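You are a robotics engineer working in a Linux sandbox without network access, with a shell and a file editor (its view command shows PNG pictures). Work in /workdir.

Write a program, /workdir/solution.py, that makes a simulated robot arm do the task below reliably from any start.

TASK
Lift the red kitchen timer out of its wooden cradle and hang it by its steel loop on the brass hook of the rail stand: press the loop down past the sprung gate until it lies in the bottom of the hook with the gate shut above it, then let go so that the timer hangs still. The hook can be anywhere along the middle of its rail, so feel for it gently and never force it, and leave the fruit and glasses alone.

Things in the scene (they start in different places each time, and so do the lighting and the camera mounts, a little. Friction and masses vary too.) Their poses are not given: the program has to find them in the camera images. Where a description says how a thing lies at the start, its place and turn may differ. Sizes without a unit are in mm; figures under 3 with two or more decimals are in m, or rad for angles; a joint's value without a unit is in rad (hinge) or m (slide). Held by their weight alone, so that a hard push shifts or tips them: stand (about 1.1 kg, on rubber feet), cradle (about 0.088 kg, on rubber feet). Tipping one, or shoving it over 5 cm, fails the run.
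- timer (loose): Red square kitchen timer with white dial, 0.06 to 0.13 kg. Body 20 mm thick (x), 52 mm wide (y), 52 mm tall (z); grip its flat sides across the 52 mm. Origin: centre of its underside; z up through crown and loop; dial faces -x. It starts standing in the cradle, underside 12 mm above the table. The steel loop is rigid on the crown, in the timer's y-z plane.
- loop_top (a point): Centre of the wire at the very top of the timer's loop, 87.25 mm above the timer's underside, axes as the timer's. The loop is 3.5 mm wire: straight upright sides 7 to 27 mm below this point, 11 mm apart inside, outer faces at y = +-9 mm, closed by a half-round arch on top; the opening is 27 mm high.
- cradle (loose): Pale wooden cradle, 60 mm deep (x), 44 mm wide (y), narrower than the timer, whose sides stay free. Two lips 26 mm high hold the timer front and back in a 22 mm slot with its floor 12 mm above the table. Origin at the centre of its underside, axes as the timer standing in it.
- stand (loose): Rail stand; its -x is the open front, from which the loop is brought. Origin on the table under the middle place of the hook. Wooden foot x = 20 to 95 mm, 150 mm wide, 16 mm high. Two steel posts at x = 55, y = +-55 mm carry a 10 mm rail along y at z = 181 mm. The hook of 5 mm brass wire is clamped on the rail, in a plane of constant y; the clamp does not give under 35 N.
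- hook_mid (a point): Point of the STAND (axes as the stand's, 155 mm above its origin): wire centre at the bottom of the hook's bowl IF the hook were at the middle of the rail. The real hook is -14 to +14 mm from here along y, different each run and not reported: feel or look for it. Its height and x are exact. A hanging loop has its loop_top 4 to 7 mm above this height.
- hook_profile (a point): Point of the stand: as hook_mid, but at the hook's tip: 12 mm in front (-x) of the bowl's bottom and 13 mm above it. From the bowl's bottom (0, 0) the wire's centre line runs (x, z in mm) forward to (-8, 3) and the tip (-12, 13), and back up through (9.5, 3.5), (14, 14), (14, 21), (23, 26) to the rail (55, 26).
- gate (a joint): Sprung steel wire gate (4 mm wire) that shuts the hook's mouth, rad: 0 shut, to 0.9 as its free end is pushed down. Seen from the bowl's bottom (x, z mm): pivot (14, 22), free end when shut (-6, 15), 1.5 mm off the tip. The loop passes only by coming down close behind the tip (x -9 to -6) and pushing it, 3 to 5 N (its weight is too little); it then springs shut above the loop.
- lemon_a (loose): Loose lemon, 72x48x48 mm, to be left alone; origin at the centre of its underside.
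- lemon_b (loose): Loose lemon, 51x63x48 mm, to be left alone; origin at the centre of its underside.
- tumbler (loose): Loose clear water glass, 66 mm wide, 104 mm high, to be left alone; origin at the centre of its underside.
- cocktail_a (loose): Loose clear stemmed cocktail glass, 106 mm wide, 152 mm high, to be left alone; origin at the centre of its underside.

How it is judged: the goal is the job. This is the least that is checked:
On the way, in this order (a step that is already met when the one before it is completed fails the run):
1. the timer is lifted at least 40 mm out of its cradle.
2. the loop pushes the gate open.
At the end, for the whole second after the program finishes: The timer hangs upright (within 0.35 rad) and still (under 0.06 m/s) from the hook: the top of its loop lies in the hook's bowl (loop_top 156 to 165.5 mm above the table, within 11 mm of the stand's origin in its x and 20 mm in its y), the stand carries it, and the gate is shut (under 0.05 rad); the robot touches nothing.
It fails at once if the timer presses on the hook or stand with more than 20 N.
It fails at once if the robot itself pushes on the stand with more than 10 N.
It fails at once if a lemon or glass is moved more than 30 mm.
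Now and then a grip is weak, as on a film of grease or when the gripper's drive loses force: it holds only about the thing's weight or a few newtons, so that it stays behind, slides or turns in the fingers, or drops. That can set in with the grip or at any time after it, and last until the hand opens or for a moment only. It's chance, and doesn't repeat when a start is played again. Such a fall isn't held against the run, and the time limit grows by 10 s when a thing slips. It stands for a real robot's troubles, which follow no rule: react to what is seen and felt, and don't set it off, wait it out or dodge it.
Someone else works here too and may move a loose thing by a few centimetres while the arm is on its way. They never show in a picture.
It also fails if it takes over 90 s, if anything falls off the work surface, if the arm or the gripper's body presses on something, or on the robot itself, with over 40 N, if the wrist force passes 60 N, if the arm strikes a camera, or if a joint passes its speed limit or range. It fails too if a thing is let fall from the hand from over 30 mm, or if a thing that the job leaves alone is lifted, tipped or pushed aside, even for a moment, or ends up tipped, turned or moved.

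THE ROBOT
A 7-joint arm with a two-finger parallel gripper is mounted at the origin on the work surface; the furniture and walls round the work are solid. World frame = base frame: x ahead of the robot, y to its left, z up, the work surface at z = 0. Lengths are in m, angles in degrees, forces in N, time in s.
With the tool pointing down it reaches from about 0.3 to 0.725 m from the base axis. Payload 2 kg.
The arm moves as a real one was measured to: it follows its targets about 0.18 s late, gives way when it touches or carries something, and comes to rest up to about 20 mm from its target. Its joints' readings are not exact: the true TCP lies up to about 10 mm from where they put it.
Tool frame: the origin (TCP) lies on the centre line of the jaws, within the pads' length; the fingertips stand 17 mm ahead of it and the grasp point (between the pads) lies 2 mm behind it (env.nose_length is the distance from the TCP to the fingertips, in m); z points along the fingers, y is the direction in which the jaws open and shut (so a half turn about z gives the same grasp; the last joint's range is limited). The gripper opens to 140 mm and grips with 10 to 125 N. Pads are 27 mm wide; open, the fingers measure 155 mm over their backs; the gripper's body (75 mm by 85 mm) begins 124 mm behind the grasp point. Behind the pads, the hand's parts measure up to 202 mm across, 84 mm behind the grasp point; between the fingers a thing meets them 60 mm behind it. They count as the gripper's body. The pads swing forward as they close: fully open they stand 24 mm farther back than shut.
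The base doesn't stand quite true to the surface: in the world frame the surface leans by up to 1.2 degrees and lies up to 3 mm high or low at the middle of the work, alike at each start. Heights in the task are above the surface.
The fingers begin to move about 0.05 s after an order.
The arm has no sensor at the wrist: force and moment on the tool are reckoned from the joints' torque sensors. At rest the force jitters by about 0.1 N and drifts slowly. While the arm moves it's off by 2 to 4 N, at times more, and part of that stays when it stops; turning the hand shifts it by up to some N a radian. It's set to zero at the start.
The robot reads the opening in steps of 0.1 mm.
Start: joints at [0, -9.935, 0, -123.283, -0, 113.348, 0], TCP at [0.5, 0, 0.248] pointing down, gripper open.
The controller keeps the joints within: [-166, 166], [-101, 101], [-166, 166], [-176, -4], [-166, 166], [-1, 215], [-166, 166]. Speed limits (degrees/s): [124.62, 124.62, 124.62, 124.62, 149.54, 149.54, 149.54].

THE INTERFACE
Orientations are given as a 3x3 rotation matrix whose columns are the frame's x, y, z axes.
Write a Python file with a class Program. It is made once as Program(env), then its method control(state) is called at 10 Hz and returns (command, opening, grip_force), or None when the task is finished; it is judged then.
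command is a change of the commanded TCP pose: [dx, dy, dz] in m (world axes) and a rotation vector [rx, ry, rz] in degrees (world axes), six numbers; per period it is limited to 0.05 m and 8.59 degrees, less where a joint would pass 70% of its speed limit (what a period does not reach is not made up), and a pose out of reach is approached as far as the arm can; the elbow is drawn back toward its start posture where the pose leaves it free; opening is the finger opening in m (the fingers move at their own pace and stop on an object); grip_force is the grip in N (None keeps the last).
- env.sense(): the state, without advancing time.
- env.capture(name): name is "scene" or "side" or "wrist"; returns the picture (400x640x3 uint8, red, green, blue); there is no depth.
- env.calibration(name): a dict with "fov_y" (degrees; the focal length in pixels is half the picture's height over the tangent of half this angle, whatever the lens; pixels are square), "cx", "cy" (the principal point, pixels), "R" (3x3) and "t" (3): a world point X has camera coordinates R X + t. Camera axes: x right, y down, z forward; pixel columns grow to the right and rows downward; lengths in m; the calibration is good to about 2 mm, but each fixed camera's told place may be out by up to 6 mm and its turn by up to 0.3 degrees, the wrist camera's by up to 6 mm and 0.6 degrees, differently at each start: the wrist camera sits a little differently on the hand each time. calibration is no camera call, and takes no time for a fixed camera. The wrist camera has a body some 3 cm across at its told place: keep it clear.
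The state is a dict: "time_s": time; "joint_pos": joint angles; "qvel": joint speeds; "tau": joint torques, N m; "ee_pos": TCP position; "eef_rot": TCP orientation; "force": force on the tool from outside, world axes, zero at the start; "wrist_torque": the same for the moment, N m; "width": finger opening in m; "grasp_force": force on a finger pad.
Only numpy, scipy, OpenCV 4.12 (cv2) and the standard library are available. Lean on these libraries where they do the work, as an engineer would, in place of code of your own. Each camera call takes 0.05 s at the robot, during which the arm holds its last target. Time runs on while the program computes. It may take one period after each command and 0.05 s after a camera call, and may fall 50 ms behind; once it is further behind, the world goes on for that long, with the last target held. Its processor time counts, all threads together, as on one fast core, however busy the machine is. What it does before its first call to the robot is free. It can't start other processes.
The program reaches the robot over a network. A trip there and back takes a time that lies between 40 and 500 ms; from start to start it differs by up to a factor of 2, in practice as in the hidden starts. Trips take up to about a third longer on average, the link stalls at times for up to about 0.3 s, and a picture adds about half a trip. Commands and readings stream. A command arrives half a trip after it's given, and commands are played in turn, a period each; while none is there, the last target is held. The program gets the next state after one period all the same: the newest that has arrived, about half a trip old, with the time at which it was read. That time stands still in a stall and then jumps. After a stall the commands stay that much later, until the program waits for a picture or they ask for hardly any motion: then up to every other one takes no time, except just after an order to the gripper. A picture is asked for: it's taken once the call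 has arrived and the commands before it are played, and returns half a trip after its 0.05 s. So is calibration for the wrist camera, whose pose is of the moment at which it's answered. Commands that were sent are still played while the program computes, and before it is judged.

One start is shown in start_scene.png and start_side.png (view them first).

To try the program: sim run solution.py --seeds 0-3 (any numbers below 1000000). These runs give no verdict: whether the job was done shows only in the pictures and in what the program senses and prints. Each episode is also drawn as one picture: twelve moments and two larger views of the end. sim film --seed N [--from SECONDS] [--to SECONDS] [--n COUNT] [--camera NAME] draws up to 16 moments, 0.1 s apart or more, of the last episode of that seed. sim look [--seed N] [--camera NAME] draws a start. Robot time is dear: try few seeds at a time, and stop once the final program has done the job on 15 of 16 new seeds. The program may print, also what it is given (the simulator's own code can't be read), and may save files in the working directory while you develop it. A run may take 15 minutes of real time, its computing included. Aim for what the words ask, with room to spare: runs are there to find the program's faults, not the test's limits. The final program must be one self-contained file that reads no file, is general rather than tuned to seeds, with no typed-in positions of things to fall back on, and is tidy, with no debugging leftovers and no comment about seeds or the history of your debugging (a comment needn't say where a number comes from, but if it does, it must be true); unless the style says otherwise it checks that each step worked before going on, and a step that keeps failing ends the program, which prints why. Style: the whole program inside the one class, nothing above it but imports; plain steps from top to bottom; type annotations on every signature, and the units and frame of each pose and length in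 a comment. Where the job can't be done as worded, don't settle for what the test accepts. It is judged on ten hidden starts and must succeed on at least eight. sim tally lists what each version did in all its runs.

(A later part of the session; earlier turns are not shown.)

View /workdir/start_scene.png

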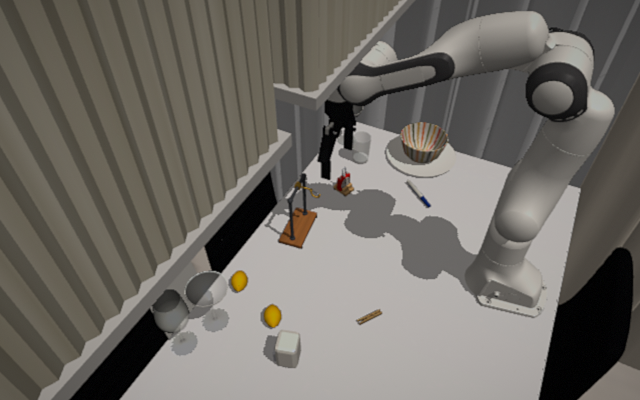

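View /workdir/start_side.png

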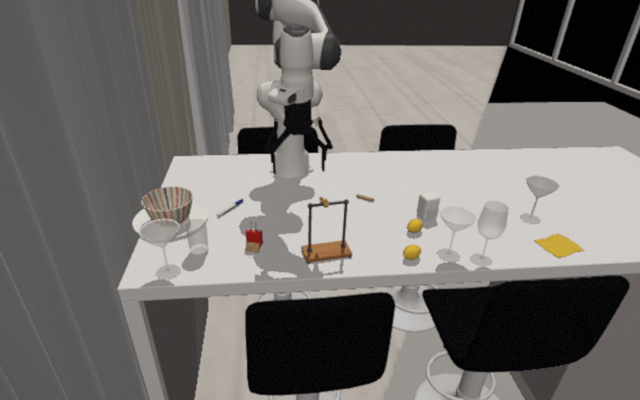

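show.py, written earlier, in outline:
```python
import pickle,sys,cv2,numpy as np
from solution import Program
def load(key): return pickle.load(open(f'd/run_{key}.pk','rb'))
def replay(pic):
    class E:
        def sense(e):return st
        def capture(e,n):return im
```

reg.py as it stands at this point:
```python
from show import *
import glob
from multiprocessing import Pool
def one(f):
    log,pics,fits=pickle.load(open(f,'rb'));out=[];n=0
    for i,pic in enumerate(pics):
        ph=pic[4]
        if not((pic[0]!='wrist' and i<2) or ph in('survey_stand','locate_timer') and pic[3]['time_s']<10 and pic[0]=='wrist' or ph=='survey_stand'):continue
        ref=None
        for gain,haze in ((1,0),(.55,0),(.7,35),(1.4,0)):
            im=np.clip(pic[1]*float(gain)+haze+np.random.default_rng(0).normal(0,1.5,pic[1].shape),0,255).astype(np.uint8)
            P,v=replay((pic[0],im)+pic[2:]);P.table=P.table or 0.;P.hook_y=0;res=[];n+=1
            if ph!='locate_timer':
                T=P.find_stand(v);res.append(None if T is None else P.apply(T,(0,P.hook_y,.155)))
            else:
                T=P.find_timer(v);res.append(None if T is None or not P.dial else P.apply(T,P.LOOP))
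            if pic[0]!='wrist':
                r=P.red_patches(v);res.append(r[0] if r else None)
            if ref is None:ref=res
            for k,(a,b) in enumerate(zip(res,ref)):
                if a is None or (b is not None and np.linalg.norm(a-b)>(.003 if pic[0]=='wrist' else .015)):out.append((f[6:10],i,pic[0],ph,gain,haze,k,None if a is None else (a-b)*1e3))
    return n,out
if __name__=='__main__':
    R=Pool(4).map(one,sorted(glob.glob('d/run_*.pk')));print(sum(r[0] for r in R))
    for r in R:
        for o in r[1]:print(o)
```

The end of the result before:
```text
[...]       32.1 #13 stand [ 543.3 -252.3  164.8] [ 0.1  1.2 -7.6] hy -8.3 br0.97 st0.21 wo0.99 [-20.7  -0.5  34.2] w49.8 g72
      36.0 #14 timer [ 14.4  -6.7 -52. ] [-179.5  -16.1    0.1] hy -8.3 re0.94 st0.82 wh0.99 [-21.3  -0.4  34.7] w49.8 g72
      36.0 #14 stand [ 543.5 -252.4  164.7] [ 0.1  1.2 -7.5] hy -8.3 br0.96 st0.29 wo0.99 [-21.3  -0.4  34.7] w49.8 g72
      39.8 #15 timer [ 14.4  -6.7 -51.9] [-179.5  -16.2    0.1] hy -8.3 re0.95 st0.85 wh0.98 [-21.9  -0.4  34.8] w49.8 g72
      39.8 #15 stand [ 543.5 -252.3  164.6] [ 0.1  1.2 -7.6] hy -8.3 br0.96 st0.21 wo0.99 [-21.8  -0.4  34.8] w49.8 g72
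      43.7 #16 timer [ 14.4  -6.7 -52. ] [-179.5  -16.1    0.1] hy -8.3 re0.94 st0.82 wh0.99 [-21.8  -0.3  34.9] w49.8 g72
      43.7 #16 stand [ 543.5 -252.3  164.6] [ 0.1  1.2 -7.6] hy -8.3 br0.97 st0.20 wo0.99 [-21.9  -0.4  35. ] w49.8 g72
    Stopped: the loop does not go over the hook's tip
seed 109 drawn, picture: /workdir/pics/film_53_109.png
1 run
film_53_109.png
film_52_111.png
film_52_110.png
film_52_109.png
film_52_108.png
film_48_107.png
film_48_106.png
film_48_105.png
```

```bash
cd /workdir && python3 show.py 7379 log 15 30 2; python3 show.py 7379 3,10,11 full; python3 - <<'E'
from show import *
log,pics,fits=load('7379')
for st,*_ in log[170:260:10]:print(st['time_s'],st['joint_pos'],st['ee_pos']*1e3,st['wrist_torque'])
E
```

View /workdir/pics/film_53_109.png

View /workdir/d/m.png

```text
15.14 grip loop [  3.3 322.4 -22. ] err [-3.3  1.8 22.6] lead [-2.4  1.7 29.3] F [-0.6 -1.6 -1.9] w49.7 g71
15.35 grip loop [  3.1 322.   -7.7] err [-3.3  2.3  8.3] lead [-2.7  2.7 15. ] F [ 0.3 -1.5 -2.3] w49.7 g71
15.55 carry_ loop [  2.2 321.9  -0.8] err [-2.9  2.5  8.5] lead [-2.3  3.  15.3] F [-0.1 -0.5 -0.8] w49.7 g71
15.99 carry_ loop [  2.2 322.   -0.8] err [-2.5  2.2 51.5] lead [-1.9  2.8 58.2] F [ 0.7 -0.  -0.9] w49.7 g71
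16.19 carry_ loop [  1.8 321.6   2.7] err [ -1.9   2.6 105.9] lead [ -1.4   3.9 112.6] F [-0.3 -0.4 -4.8] w49.7 g71
16.39 carry_ loop [  4.2 320.6  36.1] err [ -4.1   4.2 115.7] lead [ -4.    5.7 122.4] F [-1.4  0.  -3.4] w49.7 g70
16.59 carry_ loop [  5.4 320.4  98.1] err [-7.2  1.7 60.6] lead [-7.5  3.1 67.2] F [-0.3  1.  -1. ] w49.7 g70
16.79 carry_ loop [  2.5 320.5 150. ] err [-13.1 -21.5   8.7] lead [-16.4 -22.   13.1] F [0.  0.9 1.3] w49.7 g70
16.99 carry_ loop [  0.3 319.7 163.1] err [-24.6 -60.6  -4.5] lead [-22.7 -59.6  -0.2] F [-1.3 -0.  -0.8] w49.7 g70
17.18 carry_ loop [ -2.4 303.4 157.3] err [-36.2 -94.6   1.3] lead [-34.2 -93.6   5.6] F [ 0.1  1.8 -1.9] w49.7 g70
17.39 carry_ loop [ -7.5 259.9 154.4] err [ -44.  -106.8    4.1] lead [ -41.9 -105.6    8.4] F [-0.8 -0.4 -2.3] w49.7 g70
17.59 carry_ loop [-18.2 205.1 155.9] err [ -44.7 -107.1    2.5] lead [ -42.4 -105.8    6.9] F [-1.9  0.4 -1.2] w49.7 g70
17.79 carry_ loop [-32.4 147.3 156.8] err [-38.9 -97.2   1.6] lead [-36.4 -95.8   5.9] F [-2.4 -1.4 -2.7] w49.7 g70
17.98 carry_ loop [-46.4  94.4 156.7] err [-29.4 -78.5   1.6] lead [-26.7 -77.    6. ] F [-2.4 -1.3 -1.3] w49.7 g70
18.19 carry_ loop [-59.4  45.8 156.2] err [-14.6 -44.1   2.1] lead [ -9.7 -44.1   8.8] F [-0.4 -0.8 -1.4] w49.7 g70
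18.39 carry_ loop [-69.5  14.4 154.3] err [ -0.8 -14.5 -24.1] lead [  5.3 -14.2 -22.2] F [-2.1 -0.8 -2. ] w49.7 g70
18.59 carry_ loop [-73.4   2.  154.8] err [  4.3  -2.7 -76.8] lead [ 10.6  -2.3 -74.9] F [-2.7  0.  -0.4] w49.7 g70
18.77 carry_ loop [-69.1   1.4 140.7] err [ -0.4  -1.6 -90.6] lead [  5.7  -1.3 -88.8] F [-1.5 -1.2  0.4] w49.7 g70
18.99 carry_ loop [-66.9   4.2  86.3] err [ -2.4  -4.3 -36.2] lead [  3.2  -4.2 -34.4] F [-0.8 -0.3 -0. ] w49.7 g70
19.19 carry_ loop [-68.9   4.1  46.7] err [ 1.  -4.6  3.4] lead [ 2.4 -5.5  8.8] F [ 1.3 -0.7 -3.9] w49.7 g70
19.38 thread loop [-71.8   0.4  45.1] err [ 1.8 -3.2  6.9] lead [ 4.5 -0.9 13.8] F [ 0.7 -2.3 -0.8] w49.7 g70
19.90 thread loop [-71.6   0.1  46.8] err [ 9.1 -0.6 -2.5] lead [16.7 -2.6  0.9] F [-1.9 -0.5 -2.4] w49.7 g70
20.10 thread loop [-70.7   2.3  47.1] err [19.4 -4.5 -9.5] lead [26.9 -6.6 -6.2] F [-1.9 -0.4 -1.6] w49.7 g70
20.30 thread loop [-66.6   4.5  45.1] err [ 27.4  -8.2 -14.8] lead [ 35.  -10.2 -11.5] F [-3.4 -0.2 -2. ] w49.7 g70
20.50 thread loop [-56.6   4.9  39.5] err [ 27.4  -8.7 -15. ] lead [ 35.  -10.7 -11.7] F [-3.  -0.4 -0.5] w49.7 g70
20.70 thread loop [-42.5   4.5  34.2] err [ 17.4  -7.  -11.9] lead [25.2 -8.7 -8.6] F [-0.9  0.2  1.7] w49.7 g71
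20.90 thread loop [-29.3   3.9  34. ] err [  4.   -4.5 -11.5] lead [11.4 -7.1 -8.3] F [-1.4  1.3  1.8] w49.7 g71
21.10 thread loop [-21.7   4.   33.6] err [ -3.7  -3.4 -11.1] lead [ 3.  -6.6 -7.9] F [-2.4  0.5  4.8] w49.7 g71
21.30 thread loop [-20.4   3.5  33.6] err [ -5.   -2.7 -11. ] lead [ -1.8  -5.  -11.5] F [-2.9  0.9  5.2] w49.7 g71
21.50 thread loop [-20.9   1.9  33.6] err [ -4.3  -1.2 -11.1] lead [ -1.9  -3.8 -13.9] F [-2.6  1.   4.5] w49.7 g71
21.68 thread loop [-21.    1.4  33.6] err [ -4.2  -0.7 -11.1] lead [ -2.6  -3.7 -16.1] F [-2.5  1.2  5.1] w49.7 g71
21.90 thread loop [-20.6   1.3  33.5] err [ -4.6  -0.6 -11. ] lead [ -4.8  -4.4 -18.6] F [-2.4  1.3  5.9] w49.7 g71
22.10 thread loop [-20.3   1.4  33.4] err [ -4.9  -0.6 -10.9] lead [ -7.7  -3.6 -20.9] F [-2.5  1.   6.8] w49.7 g71
22.30 thread loop [-20.2   1.4  33.3] err [ -5.   -0.5 -10.8] lead [ -9.3  -3.4 -23.1] F [-2.2  1.   8. ] w49.7 g71
22.50 thread loop [-20.3   1.3  33.3] err [ -5.   -0.5 -10.8] lead [-10.3  -3.5 -25.4] F [-1.9  1.2  8.9] w49.7 g71
22.70 thread loop [-20.3   1.3  33.2] err [ -4.9  -0.4 -10.7] lead [-11.3  -3.5 -27.6] F [-1.8  1.5 10. ] w49.7 g71
22.90 thread loop [-20.3   1.3  33.1] err [ -4.9  -0.4 -10.6] lead [-12.4  -3.6 -29.8] F [-1.7  1.6 11.1] w49.7 g72
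23.10 thread loop [-20.3   1.2  33. ] err [ -4.8  -0.4 -10.5] lead [-13.4  -3.7 -32. ] F [-1.5  1.5 12. ] w49.7 g72
23.30 thread loop [-20.4   1.2  33. ] err [ -4.8  -0.3 -10.5] lead [-14.3  -3.8 -34.1] F [-1.3  1.6 13. ] w49.7 g72
23.50 thread loop [-20.4   1.2  32.9] err [ -4.8  -0.3 -10.4] lead [-15.3  -3.9 -36.3] F [-1.3  1.9 14. ] w49.8 g72
23.70 thread loop [-20.4   1.2  32.8] err [ -4.7  -0.3 -10.3] lead [-16.3  -3.9 -37.8] F [-1.3  2.  15.2] w49.8 g72
23.90 thread loop [-20.3   1.1  32.8] err [ -4.8  -0.2 -10.3] lead [-17.5  -3.9 -37.8] F [-1.2  2.2 16.3] w49.8 g72
24.10 thread loop [-20.1   1.   32.7] err [ -5.   -0.  -10.2] lead [-18.7  -3.7 -37.7] F [-1.   2.7 16.3] w49.8 g72
24.54 thread loop [-17.1  -2.5  34.3] err [ -7.8   3.8 -11.7] lead [-19.7  -0.5 -39.2] F [-0.4  1.7 16.6] w49.8 g72
24.73 thread loop [-17.1  -2.3  34.2] err [ -7.9   3.6 -11.6] lead [-19.9  -0.7 -39.1] F [-0.5  1.8 16.6] w49.8 g72
24.94 thread loop [-16.8  -1.2  34. ] err [ -8.4   2.5 -11.4] lead [-20.6  -2.3 -38.9] F [ 0.1  1.5 17. ] w49.8 g72
25.14 thread loop [-16.7  -1.1  34. ] err [ -8.4   2.4 -11.4] lead [-22.3  -2.  -38.9] F [ 0.3  1.7 17.2] w49.8 g72
25.34 thread loop [-16.8  -1.3  34. ] err [ -8.3   2.7 -11.4] lead [-23.8  -1.3 -38.9] F [ 0.5  1.9 17.8] w49.8 g72
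25.54 thread loop [-16.8  -1.4  34. ] err [ -8.2   2.7 -11.4] lead [-25.4  -0.7 -38.9] F [ 0.4  2.  18.2] w49.8 g72
25.73 thread loop [-16.8  -1.4  34. ] err [ -8.2   2.7 -11.4] lead [-27.   -0.4 -38.9] F [ 0.5  2.2 18.3] w49.8 g72
25.93 thread loop [-16.8  -1.5  33.9] err [ -8.2   2.8 -11.4] lead [-28.6   0.2 -38.9] F [ 0.7  2.5 19.3] w49.8 g72
26.14 thread loop [-16.9  -1.6  33.9] err [ -8.    2.9 -11.3] lead [-30.3   0.5 -38.8] F [ 1.1  2.3 20.1] w49.8 g72
26.34 thread loop [-16.9  -1.8  33.9] err [ -7.9   3.2 -11.4] lead [-31.8   1.3 -38.9] F [ 1.3  2.4 20.1] w49.8 g72
26.53 thread loop [-17.1  -2.4  34. ] err [ -7.7   3.7 -11.5] lead [-32.6   2.7 -39. ] F [ 0.9  2.2 20.1] w49.8 g72
26.74 thread loop [-17.2  -2.7  34.1] err [ -7.6   4.  -11.6] lead [-32.4   3.9 -39.1] F [ 0.3  2.7 20.2] w49.8 g72
26.94 thread loop [-17.7  -2.6  34.1] err [ -7.1   3.8 -11.6] lead [-31.9   4.4 -39.1] F [ 0.2  2.7 19.9] w49.8 g72
27.14 thread loop [-18.1  -2.3  34.1] err [ -6.7   3.5 -11.6] lead [-31.5   4.6 -39.1] F [ 0.5  2.7 19.6] w49.8 g72
27.34 thread loop [-18.3  -2.   34.1] err [ -6.6   3.2 -11.6] lead [-31.4   4.9 -39.1] F [ 0.4  2.5 19.4] w49.8 g72
27.54 thread loop [-18.3  -1.9  34.1] err [ -6.6   3.1 -11.5] lead [-31.4   5.2 -39. ] F [ 0.7  2.6 19.5] w49.8 g72
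27.73 thread loop [-18.3  -1.8  34.1] err [ -6.5   2.9 -11.5] lead [-31.4   5.5 -39. ] F [ 0.6  2.7 19.5] w49.8 g72
27.94 thread loop [-18.4  -1.6  34.1] err [ -6.5   2.8 -11.5] lead [-31.4   5.8 -39. ] F [ 0.7  2.7 19.6] w49.8 g72
28.39 thread loop [-19.2  -2.4  34.3] err [ -5.9   3.5 -11.7] lead [-33.4   9.2 -39.3] F [ 1.1  2.8 19.5] w49.8 g72
28.58 thread loop [-19.3  -2.2  34.2] err [ -5.8   3.2 -11.7] lead [-33.3   9.  -39.2] F [ 1.3  2.5 20.6] w49.8 g72
28.79 thread loop [-20.7  -1.   34.3] err [ -4.3   1.7 -11.7] lead [-28.2   4.5 -39.2] F [ 0.7  0.8 20.5] w49.8 g72
28.99 thread loop [-20.9  -1.6  34.3] err [ -4.    2.2 -11.8] lead [-27.7   5.6 -39.3] F [ 0.1  0.6 20.8] w49.8 g72
29.19 thread loop [-21.   -1.7  34.4] err [ -3.9   2.3 -11.8] lead [-27.7   6.2 -39.3] F [ 0.2  0.9 20.6] w49.8 g72
29.39 thread loop [-20.9  -1.4  34.4] err [ -4.1   2.  -11.8] lead [-27.9   6.  -39.3] F [-0.1  0.6 19.5] w49.8 g72
29.59 thread loop [-20.8  -1.2  34.4] err [ -4.2   1.9 -11.8] lead [-28.    6.1 -39.3] F [-0.   0.3 19.4] w49.8 g72
29.79 thread loop [-20.8  -1.2  34.4] err [ -4.2   1.9 -11.8] lead [-28.    6.3 -39.3] F [ 0.1  0.1 19.4] w49.8 g72
29.99 thread loop [-20.8  -1.1  34.4] err [ -4.2   1.8 -11.8] lead [-28.1   6.5 -39.3] F [ 0.1  0.4 19.4] w49.8 g72
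20.5 [ -12.1   -7.3  -17.1 -140.2    6.7  147.7  -27.1] [ 489.2 -249.3  153.5] [0.2 0.7 0.4]
21.5 [ -15.9   -1.3  -11.9 -135.     9.8  149.1  -28.5] [ 524.9 -257.4  147.2] [0.1 0.2 0.5]
22.5 [ -19.3   -1.1   -8.5 -135.    10.1  149.3  -28.8] [ 525.6 -258.1  146.9] [ 0.2 -0.2  0.5]
23.5 [ -21.8   -1.1   -6.  -135.    10.1  149.3  -28.8] [ 525.4 -258.2  146.5] [ 0.4 -0.9  0.6]
24.7333 [ -23.8   -0.9   -4.2 -134.8   10.1  149.3  -28.8] [ 525.5 -260.5  146.2] [ 0.3 -1.3  0.5]
25.7333 [ -24.8   -0.9   -3.1 -134.8   10.1  149.3  -28.6] [ 525.9 -259.6  145.9] [ 0.4 -1.6  0.5]
26.7417 [ -25.7   -0.9   -2.3 -134.8    9.7  149.3  -28.1] [ 525.2 -260.9  146.1] [ 0.6 -1.7  0.5]
27.725 [ -26.3   -1.1   -1.7 -135.     9.7  149.3  -28.1] [ 524.2 -259.8  146. ] [ 0.4 -1.6  0.4]
28.9917 [ -26.7   -1.3   -1.3 -135.     9.7  148.8  -28.1] [ 522.1 -258.3  146.1] [ 0.2 -1.7  0.3]
```

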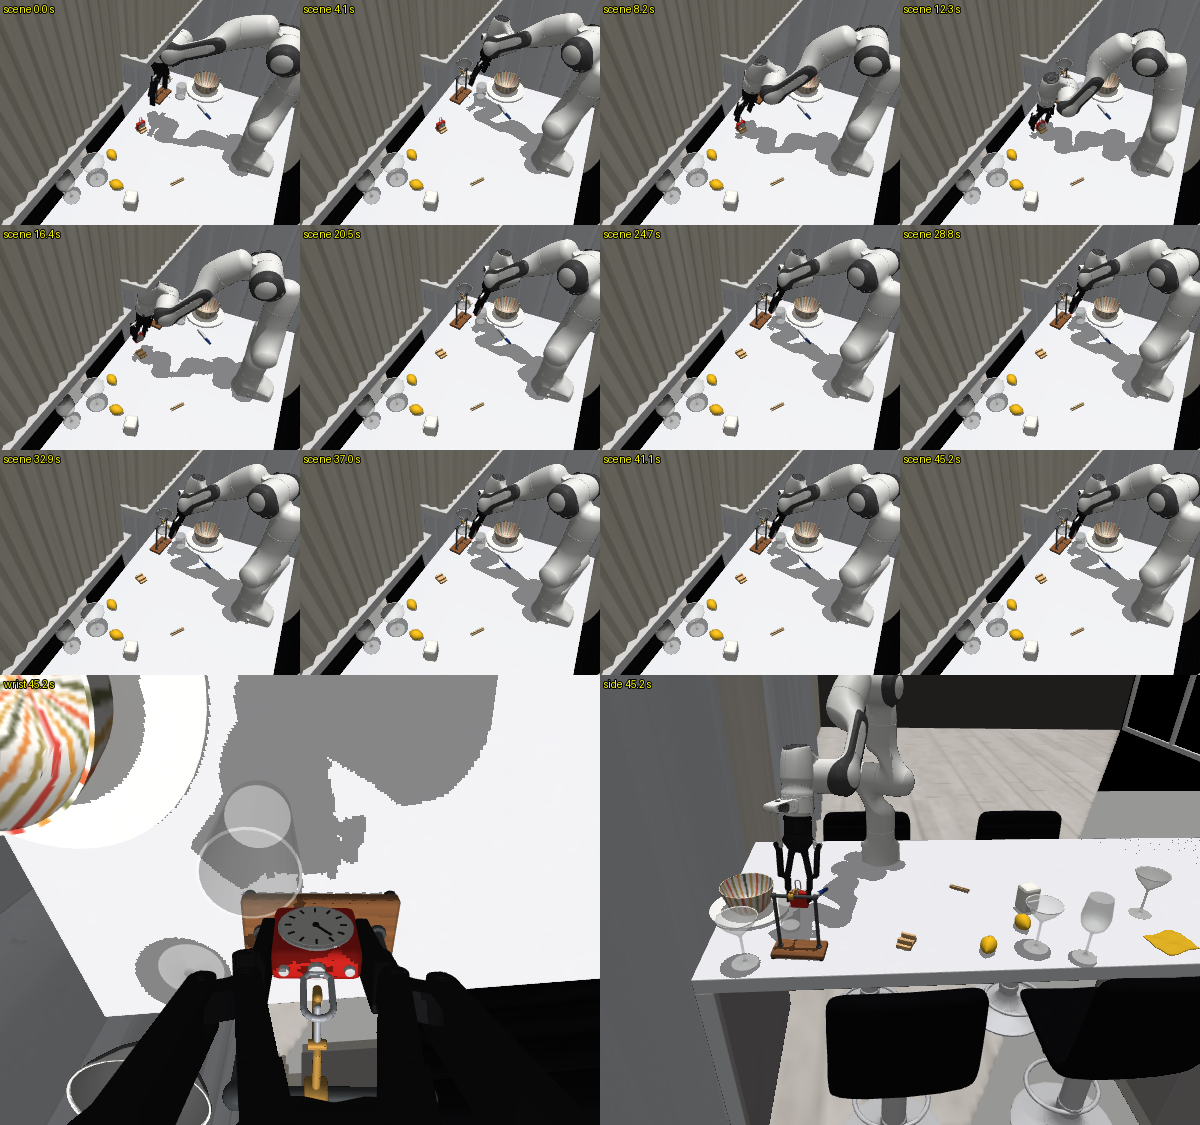

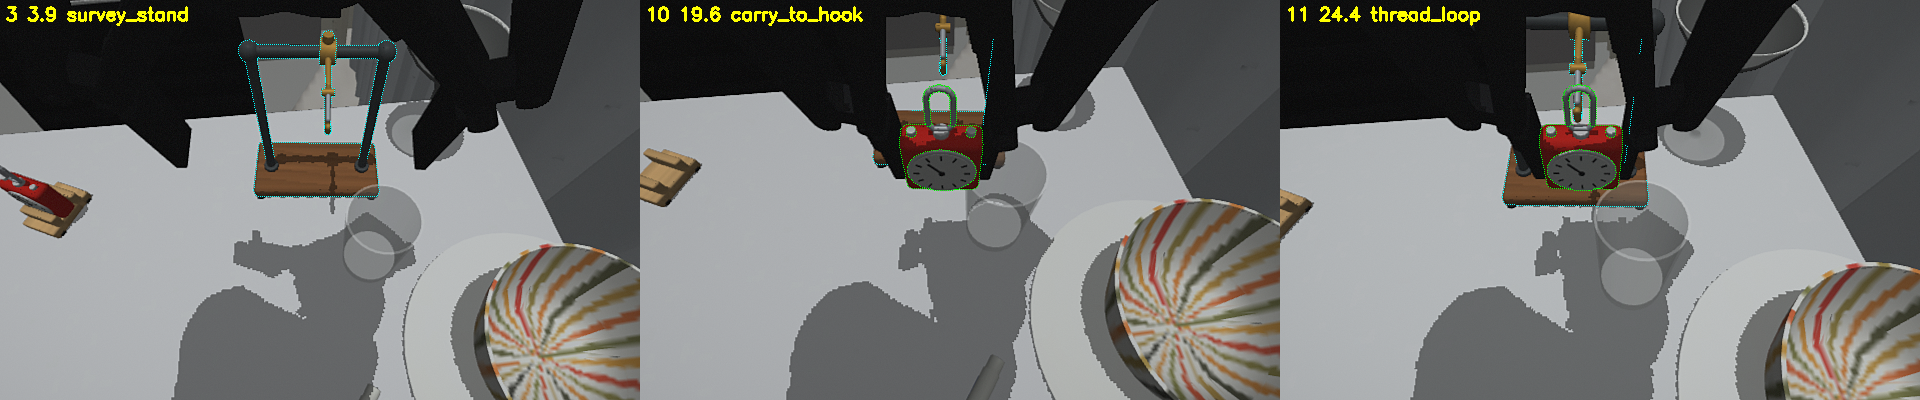

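```bash
cd /workdir && cat > tg.py <<'E'
from show import *
log,pics,fits=load('7379')
for i,rim,base in ((3,(384,218),(369,254)),(11,(1641-1280,221),(1631-1280,276))):
    P,v=replay(pics[i]);S=np.linalg.inv(P.stand)
    for p,h in((rim,.104),(base,.005)):
        w=P.at_height(v,np.array([(639-p[0],399-p[1])],float),P.table+h)[0];print(i,w*1e3,P.apply(S,w)*1e3,P.hook_y)
for f in sorted(__import__('glob').glob('d/run_*.pk')):
    log,pics,fits=pickle.load(open(f,'rb'))
    if len(pics)>5:a=pics[5][5];print(f[6:10],a['stand'][:2,3]*1e3,round(np.degrees(np.arctan2(a['stand'][1,0],a['stand'][0,0]))),a['timer'][:2,3]*1e3)
E
python3 tg.py; time sim look --seed 200 --camera side; sim --help | head -30
```

```text
3 [ 479.1 -295.4  115.3] [-56.7 -60.2 103.4] -0.00834440213806147
3 [ 481.2 -297.    16.3] [-53.1 -61.7   4.5] -0.00834440213806147
11 [ 486.2 -288.7  115.7] [-53.2 -49.9 102.9] -0.008374600502928445
11 [ 479.6 -290.6   16.7] [-58.6 -52.9   3.9] -0.008374600502928445
1102 [569.4 -96.2] -16 [604.9 157.5]
1138 [ 538.3 -220.2] -12 [629.   69.3]
1279 [ 480.9 -208.9] 11 [511.6  24.6]
2163 [475.1 173.3] 13 [ 501.9 -111.4]
2742 [508.3  35.7] -5 [670.6 -55.7]
2853 [393.4 298.2] -14 [ 449.4 -260. ]
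2869 [ 584.8 -118.1] -15 [478.6 193.5]
3055 [ 542.8 -174.2] -11 [482.4  75.6]
3544 [539.3 226.1] -2 [ 653.8 -242.9]
3771 [539.9  64.4] 13 [515.3 -76.2]
5839 [ 477.6 -209.7] 3 [542.  182.2]
5918 [535.2 192.4] -15 [496.5 -76.9]
5934 [ 491.3 -105.1] -12 [579.9 205.8]
5995 [ 531.1 -233.6] 12 [472.2  55.1]
6074 [490.1 -26.7] -13 [466.9 216.7]
6103 [510.4  96.9] -11 [ 657.1 -165.8]
6277 [ 557.5 -108.7] -14 [470.3 188.1]
6484 [548.7 143.7] -11 [ 506.6 -139.5]
6640 [ 480.6 -215.5] -6 [489.5  94.2]
6781 [518.3 191. ] 7 [628. -72.]
7194 [444.6 224.9] 14 [ 486.4 -115.5]
7235 [549.1  12.1] 11 [ 655.4 -213.2]
7379 [ 541.2 -245.7] -8 [580.   60.5]
7560 [494.3 -40.3] 15 [627.4 138.3]
7629 [416.7 213.9] 16 [ 576.7 -134.1]
7810 [611.5  92.3] 2 [ 667.4 -169.4]
7936 [481.5  33.6] -5 [ 537.8 -157.7]
8057 [495.8  53.3] -18 [ 511.7 -193.8]
picture: /workdir/pics/look_14.png
usage: sim [-h] {run,look,film,tally} ...

positional arguments:
  {run,look,film,tally}

options:
  -h, --help            show this help message and exit

real	0m2.037s
user	0m0.024s
sys	0m0.004s
```

```bash
cd /workdir && mkdir -p d/looks && for s in $(seq 300 379); do f=$(sim look --seed $s --camera side | awk '{print $2}'); mv $f d/looks/$s.png; done; cat > lk.py <<'E'
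from show import *
import glob
log,pics,fits=load('7379');pic=pics[1];R=[]
for f in sorted(glob.glob('d/looks/*.png')):
    im=cv2.imread(f)[...,::-1].copy();P,v=replay((pic[0],im)+pic[2:]);P.table=0.
    maps=v.maps;wood = (maps["wood"] > 0.2 * maps["steel"] + 5) & (maps["brass"] < 0.27 * maps["wood"])
    T=P.find_stand(v)
    R.append((T[1,3] if T is not None else 9,f,None if T is None else T[0,3]))
R.sort(key=lambda r:r[0]);print([(r[1][8:11],r[2] and round(r[2]*1e3),round(r[0]*1e3)) for r in R])
O=[]
for r in R[:16]:
    o=cv2.resize(cv2.imread(r[1])[160:300,120:320],None,fx=2.4,fy=2.4,interpolation=cv2.INTER_CUBIC);cv2.putText(o,r[1][8:11],(5,20),0,.6,(0,255,255),2);O.append(o)
cv2.imwrite('d/m.png',np.vstack([np.hstack(O[i:i+4]) for i in range(0,16,4)]))
E
python3 lk.py
```

View /workdir/d/m.png

```text
[('353', 506, -301), ('370', 487, -258), ('351', 561, -251), ('313', 587, -222), ('340', 475, -221), ('328', 555, -219), ('335', 487, -204), ('369', 487, -191), ('325', 506, -190), ('376', 421, -186), ('349', 413, -185), ('365', 421, -184), ('348', 442, -180), ('378', 573, -165), ('345', 454, -157), ('310', 520, -151), ('362', 527, -141), ('316', 462, -140), ('359', 541, -130), ('361', 573, -120), ('363', 586, -115), ('358', 551, -111), ('371', 498, -105), ('342', 503, -104), ('343', 462, -104), ('357', 514, -98), ('344', 505, -97), ('355', 503, -96), ('377', 537, -86), ('327', 526, -70), ('309', 502, -38), ('330', 518, -29), ('315', 458, -25), ('354', 434, -8), ('347', 534, 2), ('321', 478, 3), ('312', 433, 38), ('324', 548, 42), ('356', 523, 46), ('350', 533, 64), ('326', 587, 66), ('314', 458, 66), ('317', 568, 73), ('334', 539, 81), ('332', 415, 90), ('379', 483, 105), ('300', 419, 118), ('302', 521, 119), ('374', 454, 127), ('305', 514, 140), ('352', 445, 144), ('308', 441, 149), ('306', 536, 158), ('320', 421, 160), ('303', 418, 161), ('304', 470, 163), ('373', 476, 166), ('375', 524, 178), ('331', 560, 188), ('337', 474, 191), ('336', 503, 193), ('360',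 468, 206), ('311', 457, 215), ('301', 447, 220), ('364', 470, 224), ('339', 426, 225), ('318', 482, 227), ('346', 485, 234), ('322', 463, 237), ('333', 523, 239), ('341', 427, 241), ('338', 517, 248), ('319', 402, 259), ('372', 555, 271), ('366', 424, 276), ('329', 538, 277), ('323', 434, 277), ('368', 492, 291), ('307', 381, 293), ('367', 398, 299)]
```

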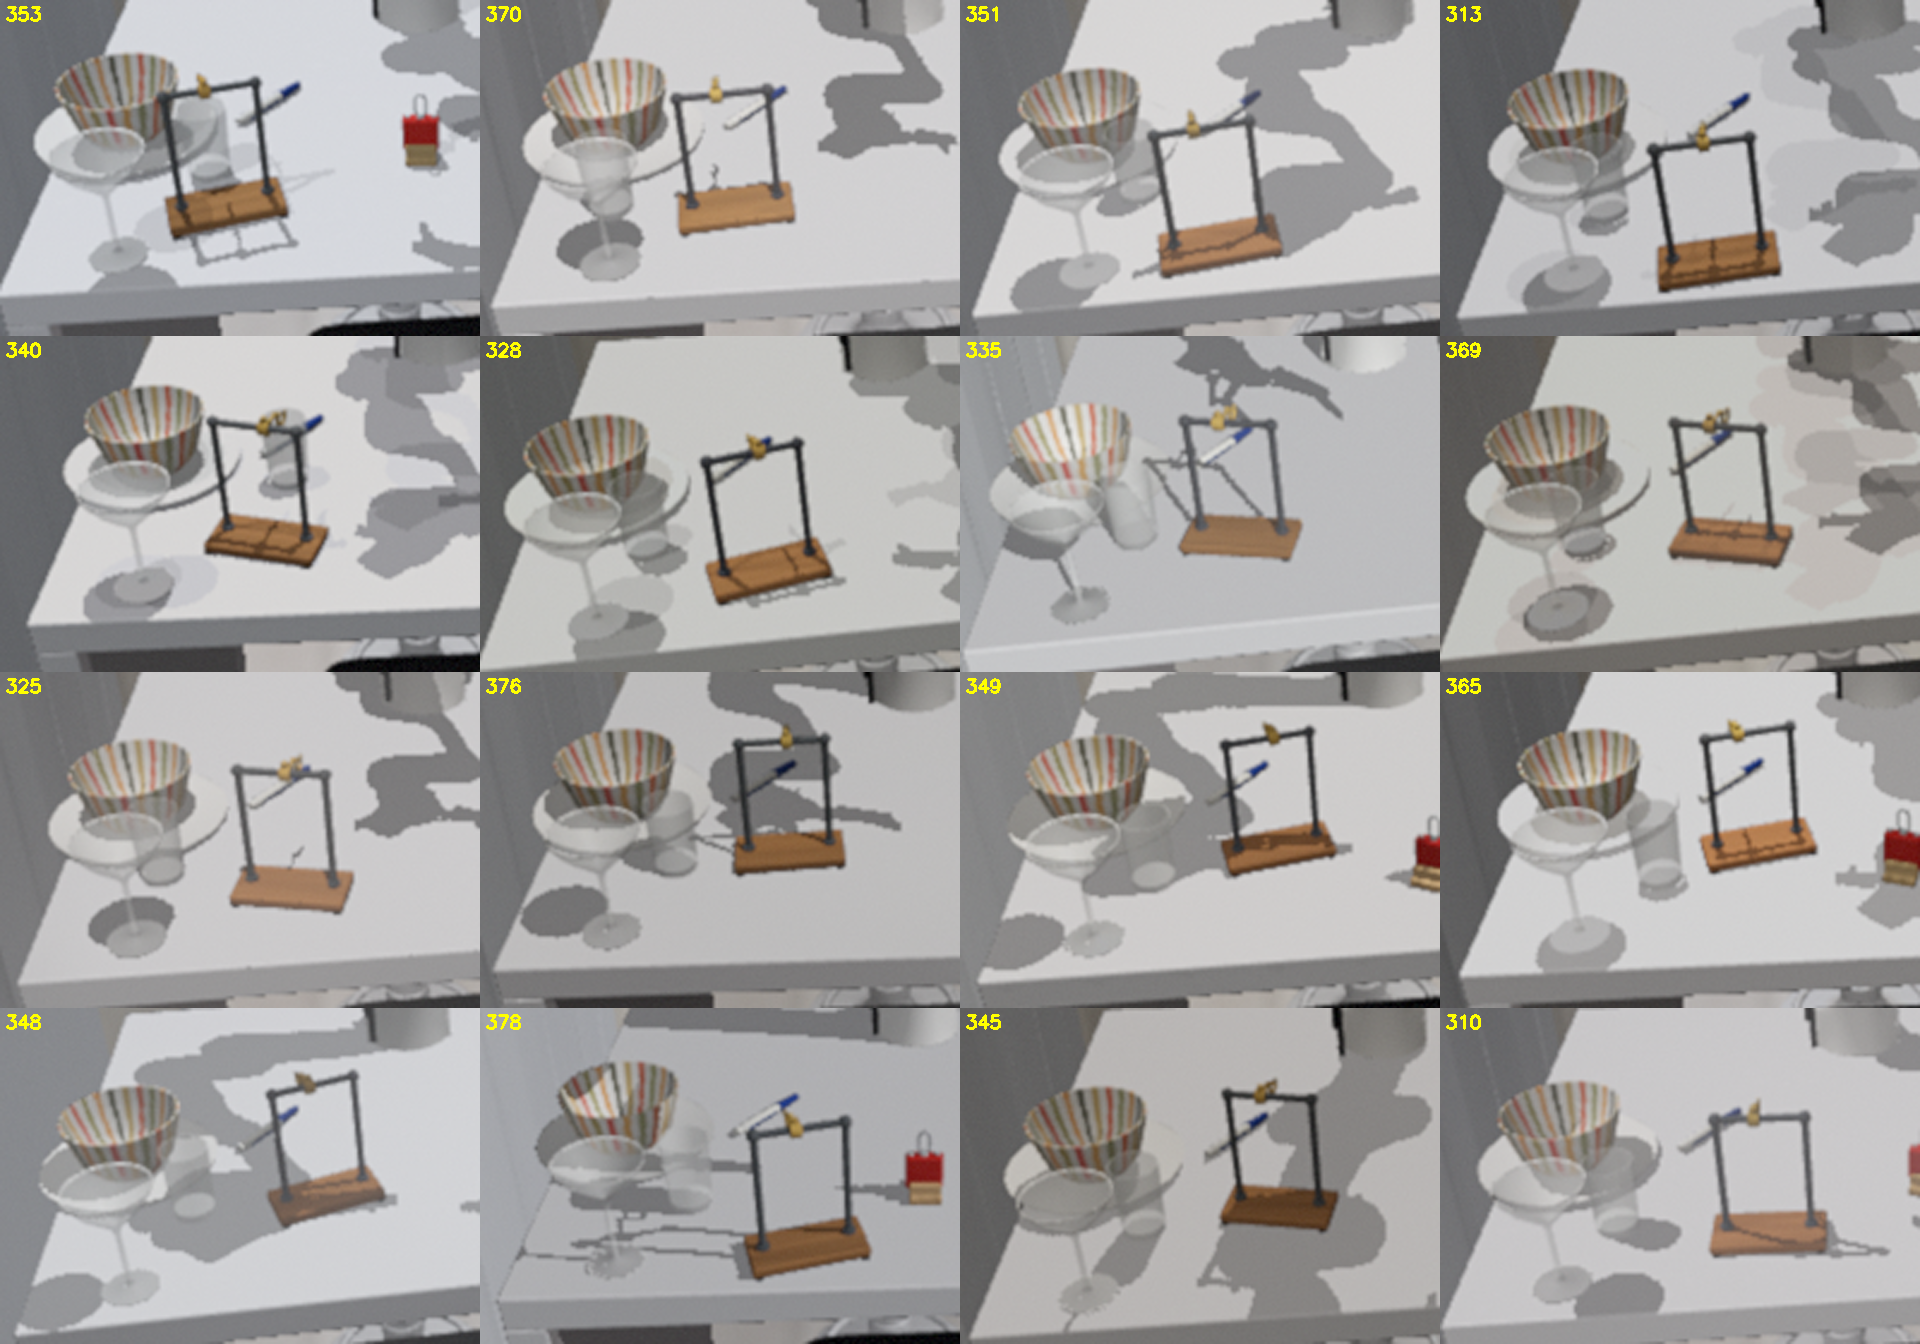

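```bash
cd /workdir && cat > tg.py <<'E'
from show import *
log,pics,fits=load('7379');pic=pics[1]
for s,(u,w) in (('353',(213,174)),('340',(286,477-336)),('351',(1138-960,188)),('370',(608-480,204))):
    im=cv2.imread(f'd/looks/{s}.png')[...,::-1].copy();P,v=replay((pic[0],im)+pic[2:]);P.table=0.
    T=P.find_stand(v);q=P.at_height(v,np.array([(120+u/2.4,160+w/2.4)]),T[2,3]+.006)[0]
    print(s,q*1e3,P.apply(np.linalg.inv(T),q)*1e3,P.hook_y)
E
python3 tg.py; python3 show.py 1138 log 18 36 2 | cut -c1-150
```

```text
353 [ 482.5 -310.7    4.1] [-25.2  -3.    6.1] -0.007473193109205584
340 [ 372.5 -220.7  -13.1] [-98.8 -25.9   5. ] 0.01293917841588695
351 [ 484.1 -360.2  -16.5] [-99.5 -89.1   7.9] -0.011613290322923586
370 [ 528.6 -417.6  -10. ] [  15.5 -164.3    7.8] -0.0081148384555642
18.43 thread loop [-61.2  -1.7  41.4] err [5.2 0.2 1. ] lead [12.6 -1.8  3.9] F [ 1.8  0.7 -2. ] w50.1 g70
18.64 thread loop [-60.7  -1.6  43.4] err [15.  -1.8 -7.7] lead [22.5 -3.8 -4.7] F [ 1.1  0.2 -2.3] w50.1 g70
18.83 thread loop [-59.    1.5  42.9] err [ 24.4  -7.  -14.5] lead [ 31.9  -9.  -11.6] F [-0.3  1.9 -0.8] w50.1 g70
19.04 thread loop [-50.3   2.6  38.1] err [ 23.8  -7.9 -14.8] lead [ 31.3 -10.  -11.9] F [-0.1  0.4 -0.8] w50.1 g70
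19.24 thread loop [-38.6   2.8  30.2] err [13.7 -5.9 -7.7] lead [21.1 -8.  -4.8] F [ 0.4  2.5 -2.1] w50.1 g70
19.44 thread loop [-29.3   2.6  23.4] err [ 4.8 -3.7 -0.9] lead [12.  -6.3  2. ] F [ 0.7  1.9 -1.3] w50.1 g70
19.63 thread loop [-26.1   2.   20.9] err [ 1.9 -2.3  1.6] lead [ 8.8 -5.3  4.7] F [ 1.   3.4 -1.2] w50.1 g70
19.84 thread loop [-25.7   1.1  21.2] err [ 1.8 -1.2  1.3] lead [ 9.1 -4.2  5. ] F [ 0.6  3.4 -1. ] w50.1 g70
20.04 thread loop [-25.7   0.4  21.4] err [ 1.9 -0.6  1.1] lead [ 9.9 -3.5  4.8] F [ 0.6  3.6 -1.5] w50.1 g70
20.24 thread loop [-25.3   0.4  21.9] err [ 1.4 -0.5  0.6] lead [10.  -3.6  4.3] F [ 0.2  3.8 -1.5] w50.1 g70
20.44 thread loop [-24.   -0.3  22.6] err [ 1.  -0.8  0.2] lead [ 9.7 -4.   3.6] F [ 1.1  4.2 -1.3] w50.1 g70
20.87 thread loop [-24.   -0.5  22.7] err [ 2.1 -0.7 -0.3] lead [ 9.7 -2.7  3.1] F [ 0.9  3.4 -1.1] w50.1 g70
21.07 thread loop [-23.7  -0.4  22.7] err [ 4.4 -1.2 -0.3] lead [10.5 -1.9  3. ] F [-0.   3.6 -1. ] w50.1 g70
21.26 thread loop [-22.3  -0.1  22.8] err [ 6.1 -1.6 -0.5] lead [12.3 -2.2  2.9] F [-0.1  3.2 -0.5] w50.1 g70
21.46 thread loop [-19.6   0.2  23. ] err [ 6.7 -1.8 -0.6] lead [12.8 -2.4  2.7] F [-0.2  3.5 -0.9] w50.1 g70
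21.67 thread loop [-16.    0.4  23.1] err [ 5.9 -1.6 -0.6] lead [12.1 -2.4  2.7] F [-0.4  4.2  0. ] w50.1 g70
21.86 thread loop [-12.4   0.4  23.1] err [ 4.5 -1.1 -0.6] lead [10.6 -2.   2.7] F [-0.2  3.9  0.2] w50.1 g70
22.07 thread loop [-8.8  0.1 23. ] err [ 1.8 -0.3 -0.5] lead [ 7.8 -1.3  2.8] F [ 1.   3.8 -0.2] w50.1 g70
22.27 thread loop [-6.3 -0.1 22.9] err [-0.7  0.5 -0.4] lead [ 5.3 -0.7  3. ] F [ 1.3  3.8 -0.3] w50.1 g70
22.47 thread loop [-5.1 -0.4 22.7] err [-1.8  1.  -0.2] lead [2.9 0.5 5. ] F [ 0.9  4.1 -0.3] w50.1 g70
22.67 thread loop [-5.  -0.6 22.6] err [-1.9  1.3 -0.2] lead [2.2 1.4 5.5] F [ 0.8  4.1 -0.5] w50.1 g70
22.87 thread loop [-5.  -0.6 22.6] err [-1.8  1.3 -0.1] lead [1.9 1.7 5.6] F [ 1.   3.8 -0.6] w50.1 g70
23.05 feel loop [-5.8 -0.4 23.6] err [-1.5  0.9 -0.1] lead [1.5 1.1 5.5] F [ 1.3  3.7 -0.2] w50.1 g70
23.48 feel loop [-5.8 -0.5 23.7] err [-1.   0.5 -0.2] lead [1.5 0.8 5.1] F [0.8 3.1 0.3] w50.1 g70
23.69 press loop [-5.8 -0.4 23.7] err [-1.1  0.6 -1.4] lead [ 3.  -1.   1.8] F [ 0.5  2.9 -0. ] w50.1 g70
23.89 press loop [-6.2 -0.  23.5] err [-0.7  0.1 -2.6] lead [ 3.2 -1.6  0.6] F [0.  3.4 0.4] w50.1 g70
24.07 press loop [-5.9  0.6 23. ] err [-1.  -0.5 -3.5] lead [ 4.8 -4.1 -1.2] F [-0.2  3.   0.3] w50.1 g70
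24.29 press loop [-6.1  0.5 21.1] err [-0.6 -0.5 -3. ] lead [ 4.1 -3.4 -1.3] F [0.2 2.8 0.3] w50.1 g70
24.49 press loop [-6.6  0.2 19.3] err [ 0.1 -0.3 -2.7] lead [ 5.1 -2.9 -1.1] F [ 0.   2.9 -0.9] w50.1 g70
24.69 press loop [-7.   0.2 17.8] err [ 0.7 -0.5 -2.5] lead [ 6.  -2.8 -1.1] F [0.6 3.4 0.1] w50.1 g70
24.89 press loop [-7.   0.3 17.6] err [ 0.7 -0.5 -3.7] lead [ 6.5 -2.7 -2.5] F [-0.   3.3  0.6] w50.1 g70
25.09 press loop [-6.8  0.3 17.3] err [ 0.4 -0.5 -4.9] lead [ 6.6 -2.5 -4.1] F [-0.4  3.5  1.1] w50.1 g70
25.29 press loop [-6.5  0.2 16.3] err [ 0.1 -0.3 -5.2] lead [ 6.4 -2.4 -5.1] F [-1.1  3.4  1.2] w50.1 g70
25.49 press loop [-6.   0.2 14.8] err [-0.4 -0.2 -5.1] lead [ 5.9 -2.4 -5.6] F [-0.9  2.8  1.2] w50.1 g70
25.69 press loop [-5.5  0.2 13.5] err [-0.7 -0.1 -5.3] lead [ 5.6 -2.4 -6.4] F [-0.1  3.3  1.6] w50.1 g70
25.89 press loop [-5.3 -0.1 12.1] err [-0.5  0.2 -5.3] lead [ 5.6 -2.  -7. ] F [0.1 3.3 2.7] w50.1 g70
26.08 press loop [-6.7 -0.2  9.3] err [ 1.4 -0.1 -3.8] lead [ 9.8 -2.9 -5.4] F [ 1.1  3.8 -0.6] w50.1 g70
26.29 press loop [-4.6  0.   5.4] err [-0.6  0.1 -1.3] lead [ 4.3 -1.9 -2.6] F [ 2.8  2.5 -0.7] w50.1 g70
26.48 press loop [-3.4  0.2  4.6] err [-2.   0.3 -1.9] lead [ 1.8 -1.4 -3.3] F [ 1.2  2.7 -1.1] w50.1 g70
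26.68 press loop [-3.2  0.1  4.4] err [-0.   0.1  0.1] lead [ 3.2 -0.4  5.2] F [ 1.3  3.1 -0.6] w50.1 g70
26.88 press loop [-3.   0.1  4.5] err [-0.3  0.1 -0. ] lead [ 2.5 -0.3  5. ] F [ 0.5  2.9 -1.5] w50.1 g70
27.09 press loop [-2.7  0.4  4.3] err [-0.1 -0.3  0.3] lead [ 2.5 -0.7  5.4] F [ 0.3  3.1 -1.6] w50.1 g70
27.49 press loop [-2.7  0.4  4.3] err [ 1.3 -0.6  1.8] lead [ 4.6 -1.7  6.7] F [ 0.6  3.3 -1.5] w50.1 g70
27.70 press loop [-2.4  0.4  4.6] err [ 1.3 -0.6  1.9] lead [ 4.7 -1.8  6.6] F [ 0.4  3.2 -1.8] w50.1 g70
27.91 press loop [-0.7  0.3  6.4] err [-0.5 -0.1  0.1] lead [ 2.8 -1.4  4.9] F [ 0.1  3.1 -1.7] w50.1 g70
28.11 press loop [-0.1  0.3  7.1] err [-1.2  0.  -0.6] lead [ 1.3 -1.1  3.8] F [-0.1  2.1 -2. ] w50.1 g70
28.30 feel loop [-0.1  0.1  7.1] err [-1.2  0.1 -0.6] lead [ 1.4 -0.9  3.8] F [-0.2  2.  -2.3] w50.1 g70
28.51 let_go loop [0. 0. 0.] err [-0.9  0.1 -0.5] lead [ 1.6 -0.9  4. ] F [ 0.   1.6 -2. ] w50.1 g70
28.98 let_go loop [0. 0. 0.] err [-1.   0.  -0.5] lead [ 1.5 -1.   4. ] F [-0.5  1.7 -1.1] w58.0 g0
29.18 let_go loop [0. 0. 0.] err [-1.5  0.2 -1. ] lead [ 0.1 -0.5  3.2] F [ 0.4  2.7 -1.2] w90.0 g0
29.38 let_go loop [0. 0. 0.] err [-1.5  0.3 -1.1] lead [-0.  -0.4  3.1] F [ 0.4  2.7 -1.6] w90.0 g0
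29.57 let_go loop [0. 0. 0.] err [-2.9  0.6 -0.4] lead [-4.6  1.2  5.4] F [ 0.2  2.7 -1.8] w90.0 g0
29.77 let_go loop [0. 0. 0.] err [-12.1   2.7   4.1] lead [-13.8   3.2  10. ] F [ 0.1  2.6 -1.8] w90.0 g0
29.98 let_go loop [0. 0. 0.] err [-26.1   6.5  11. ] lead [-27.5   7.6  17. ] F [ 0.7  2.3 -2. ] w90.0 g0
30.16 let_go loop [0. 0. 0.] err [-36.8  10.2  16.3] lead [-38.2  11.4  22.2] F [ 0.9  2.9 -1.9] w90.0 g0
30.38 let_go loop [0. 0. 0.] err [-35.6  10.4  15.1] lead [-36.9  11.6  21. ] F [ 2.4  3.8 -2.6] w90.0 g0
30.57 let_go loop [0. 0. 0.] err [-25.4   7.3   8.9] lead [-26.6   8.6  14.7] F [ 0.5  4.1 -1.6] w90.0 g0
30.77 let_go loop [0. 0. 0.] err [-10.1   6.2   6.3] lead [-11.8   6.8  12. ] F [ 1.2  3.6 -1.6] w90.0 g0
30.98 let_go loop [0. 0. 0.] err [ 3.   9.7 12.4] lead [ 1.4 10.3 18.1] F [-0.8  2.5 -2.2] w120.7 g0
31.17 let_go loop [0. 0. 0.] err [ 8.6 12.8 20.6] lead [ 9.9 12.  27.7] F [-0.2  1.1 -2.9] w140.0 g0
31.38 let_go loop [0. 0. 0.] err [ 9.1  7.7 21. ] lead [10.2  6.6 28.1] F [-0.8  2.1 -1.5] w140.0 g0
31.57 check_ loop [0. 0. 0.] err [1.8 0.6 9.6] lead [ 2.8 -1.  16.7] F [-0.6  2.2 -0.6] w140.0 g0
31.77 check_ loop [0. 0. 0.] err [-3.7 -4.3  0.2] lead [-1.9 -6.2  6.5] F [ 0.3  3.5 -1.5] w140.0 g0
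31.98 check_ loop [0. 0. 0.] err [-4.2 -3.9 -1.8] lead [-5.2 -5.1  2.4] F [-0.1  3.  -0.8] w140.0 g0
32.39 check_ loop [0. 0. 0.] err [-3.7 -3.  -1.8] lead [-4.6 -4.2  2.4] F [-1.   3.1 -1.7] w140.0 g0
32.60 check_ loop [0. 0. 0.] err [-3.7 -3.  -1.8] lead [-4.5 -4.2  2.4] F [-1.1  3.3 -1.8] w140.0 g0
32.80 check_ loop [0. 0. 0.] err [-3.6 -2.7 -1.8] lead [-4.4 -3.9  2.4] F [-1.2  3.6 -1.5] w140.0 g0
```

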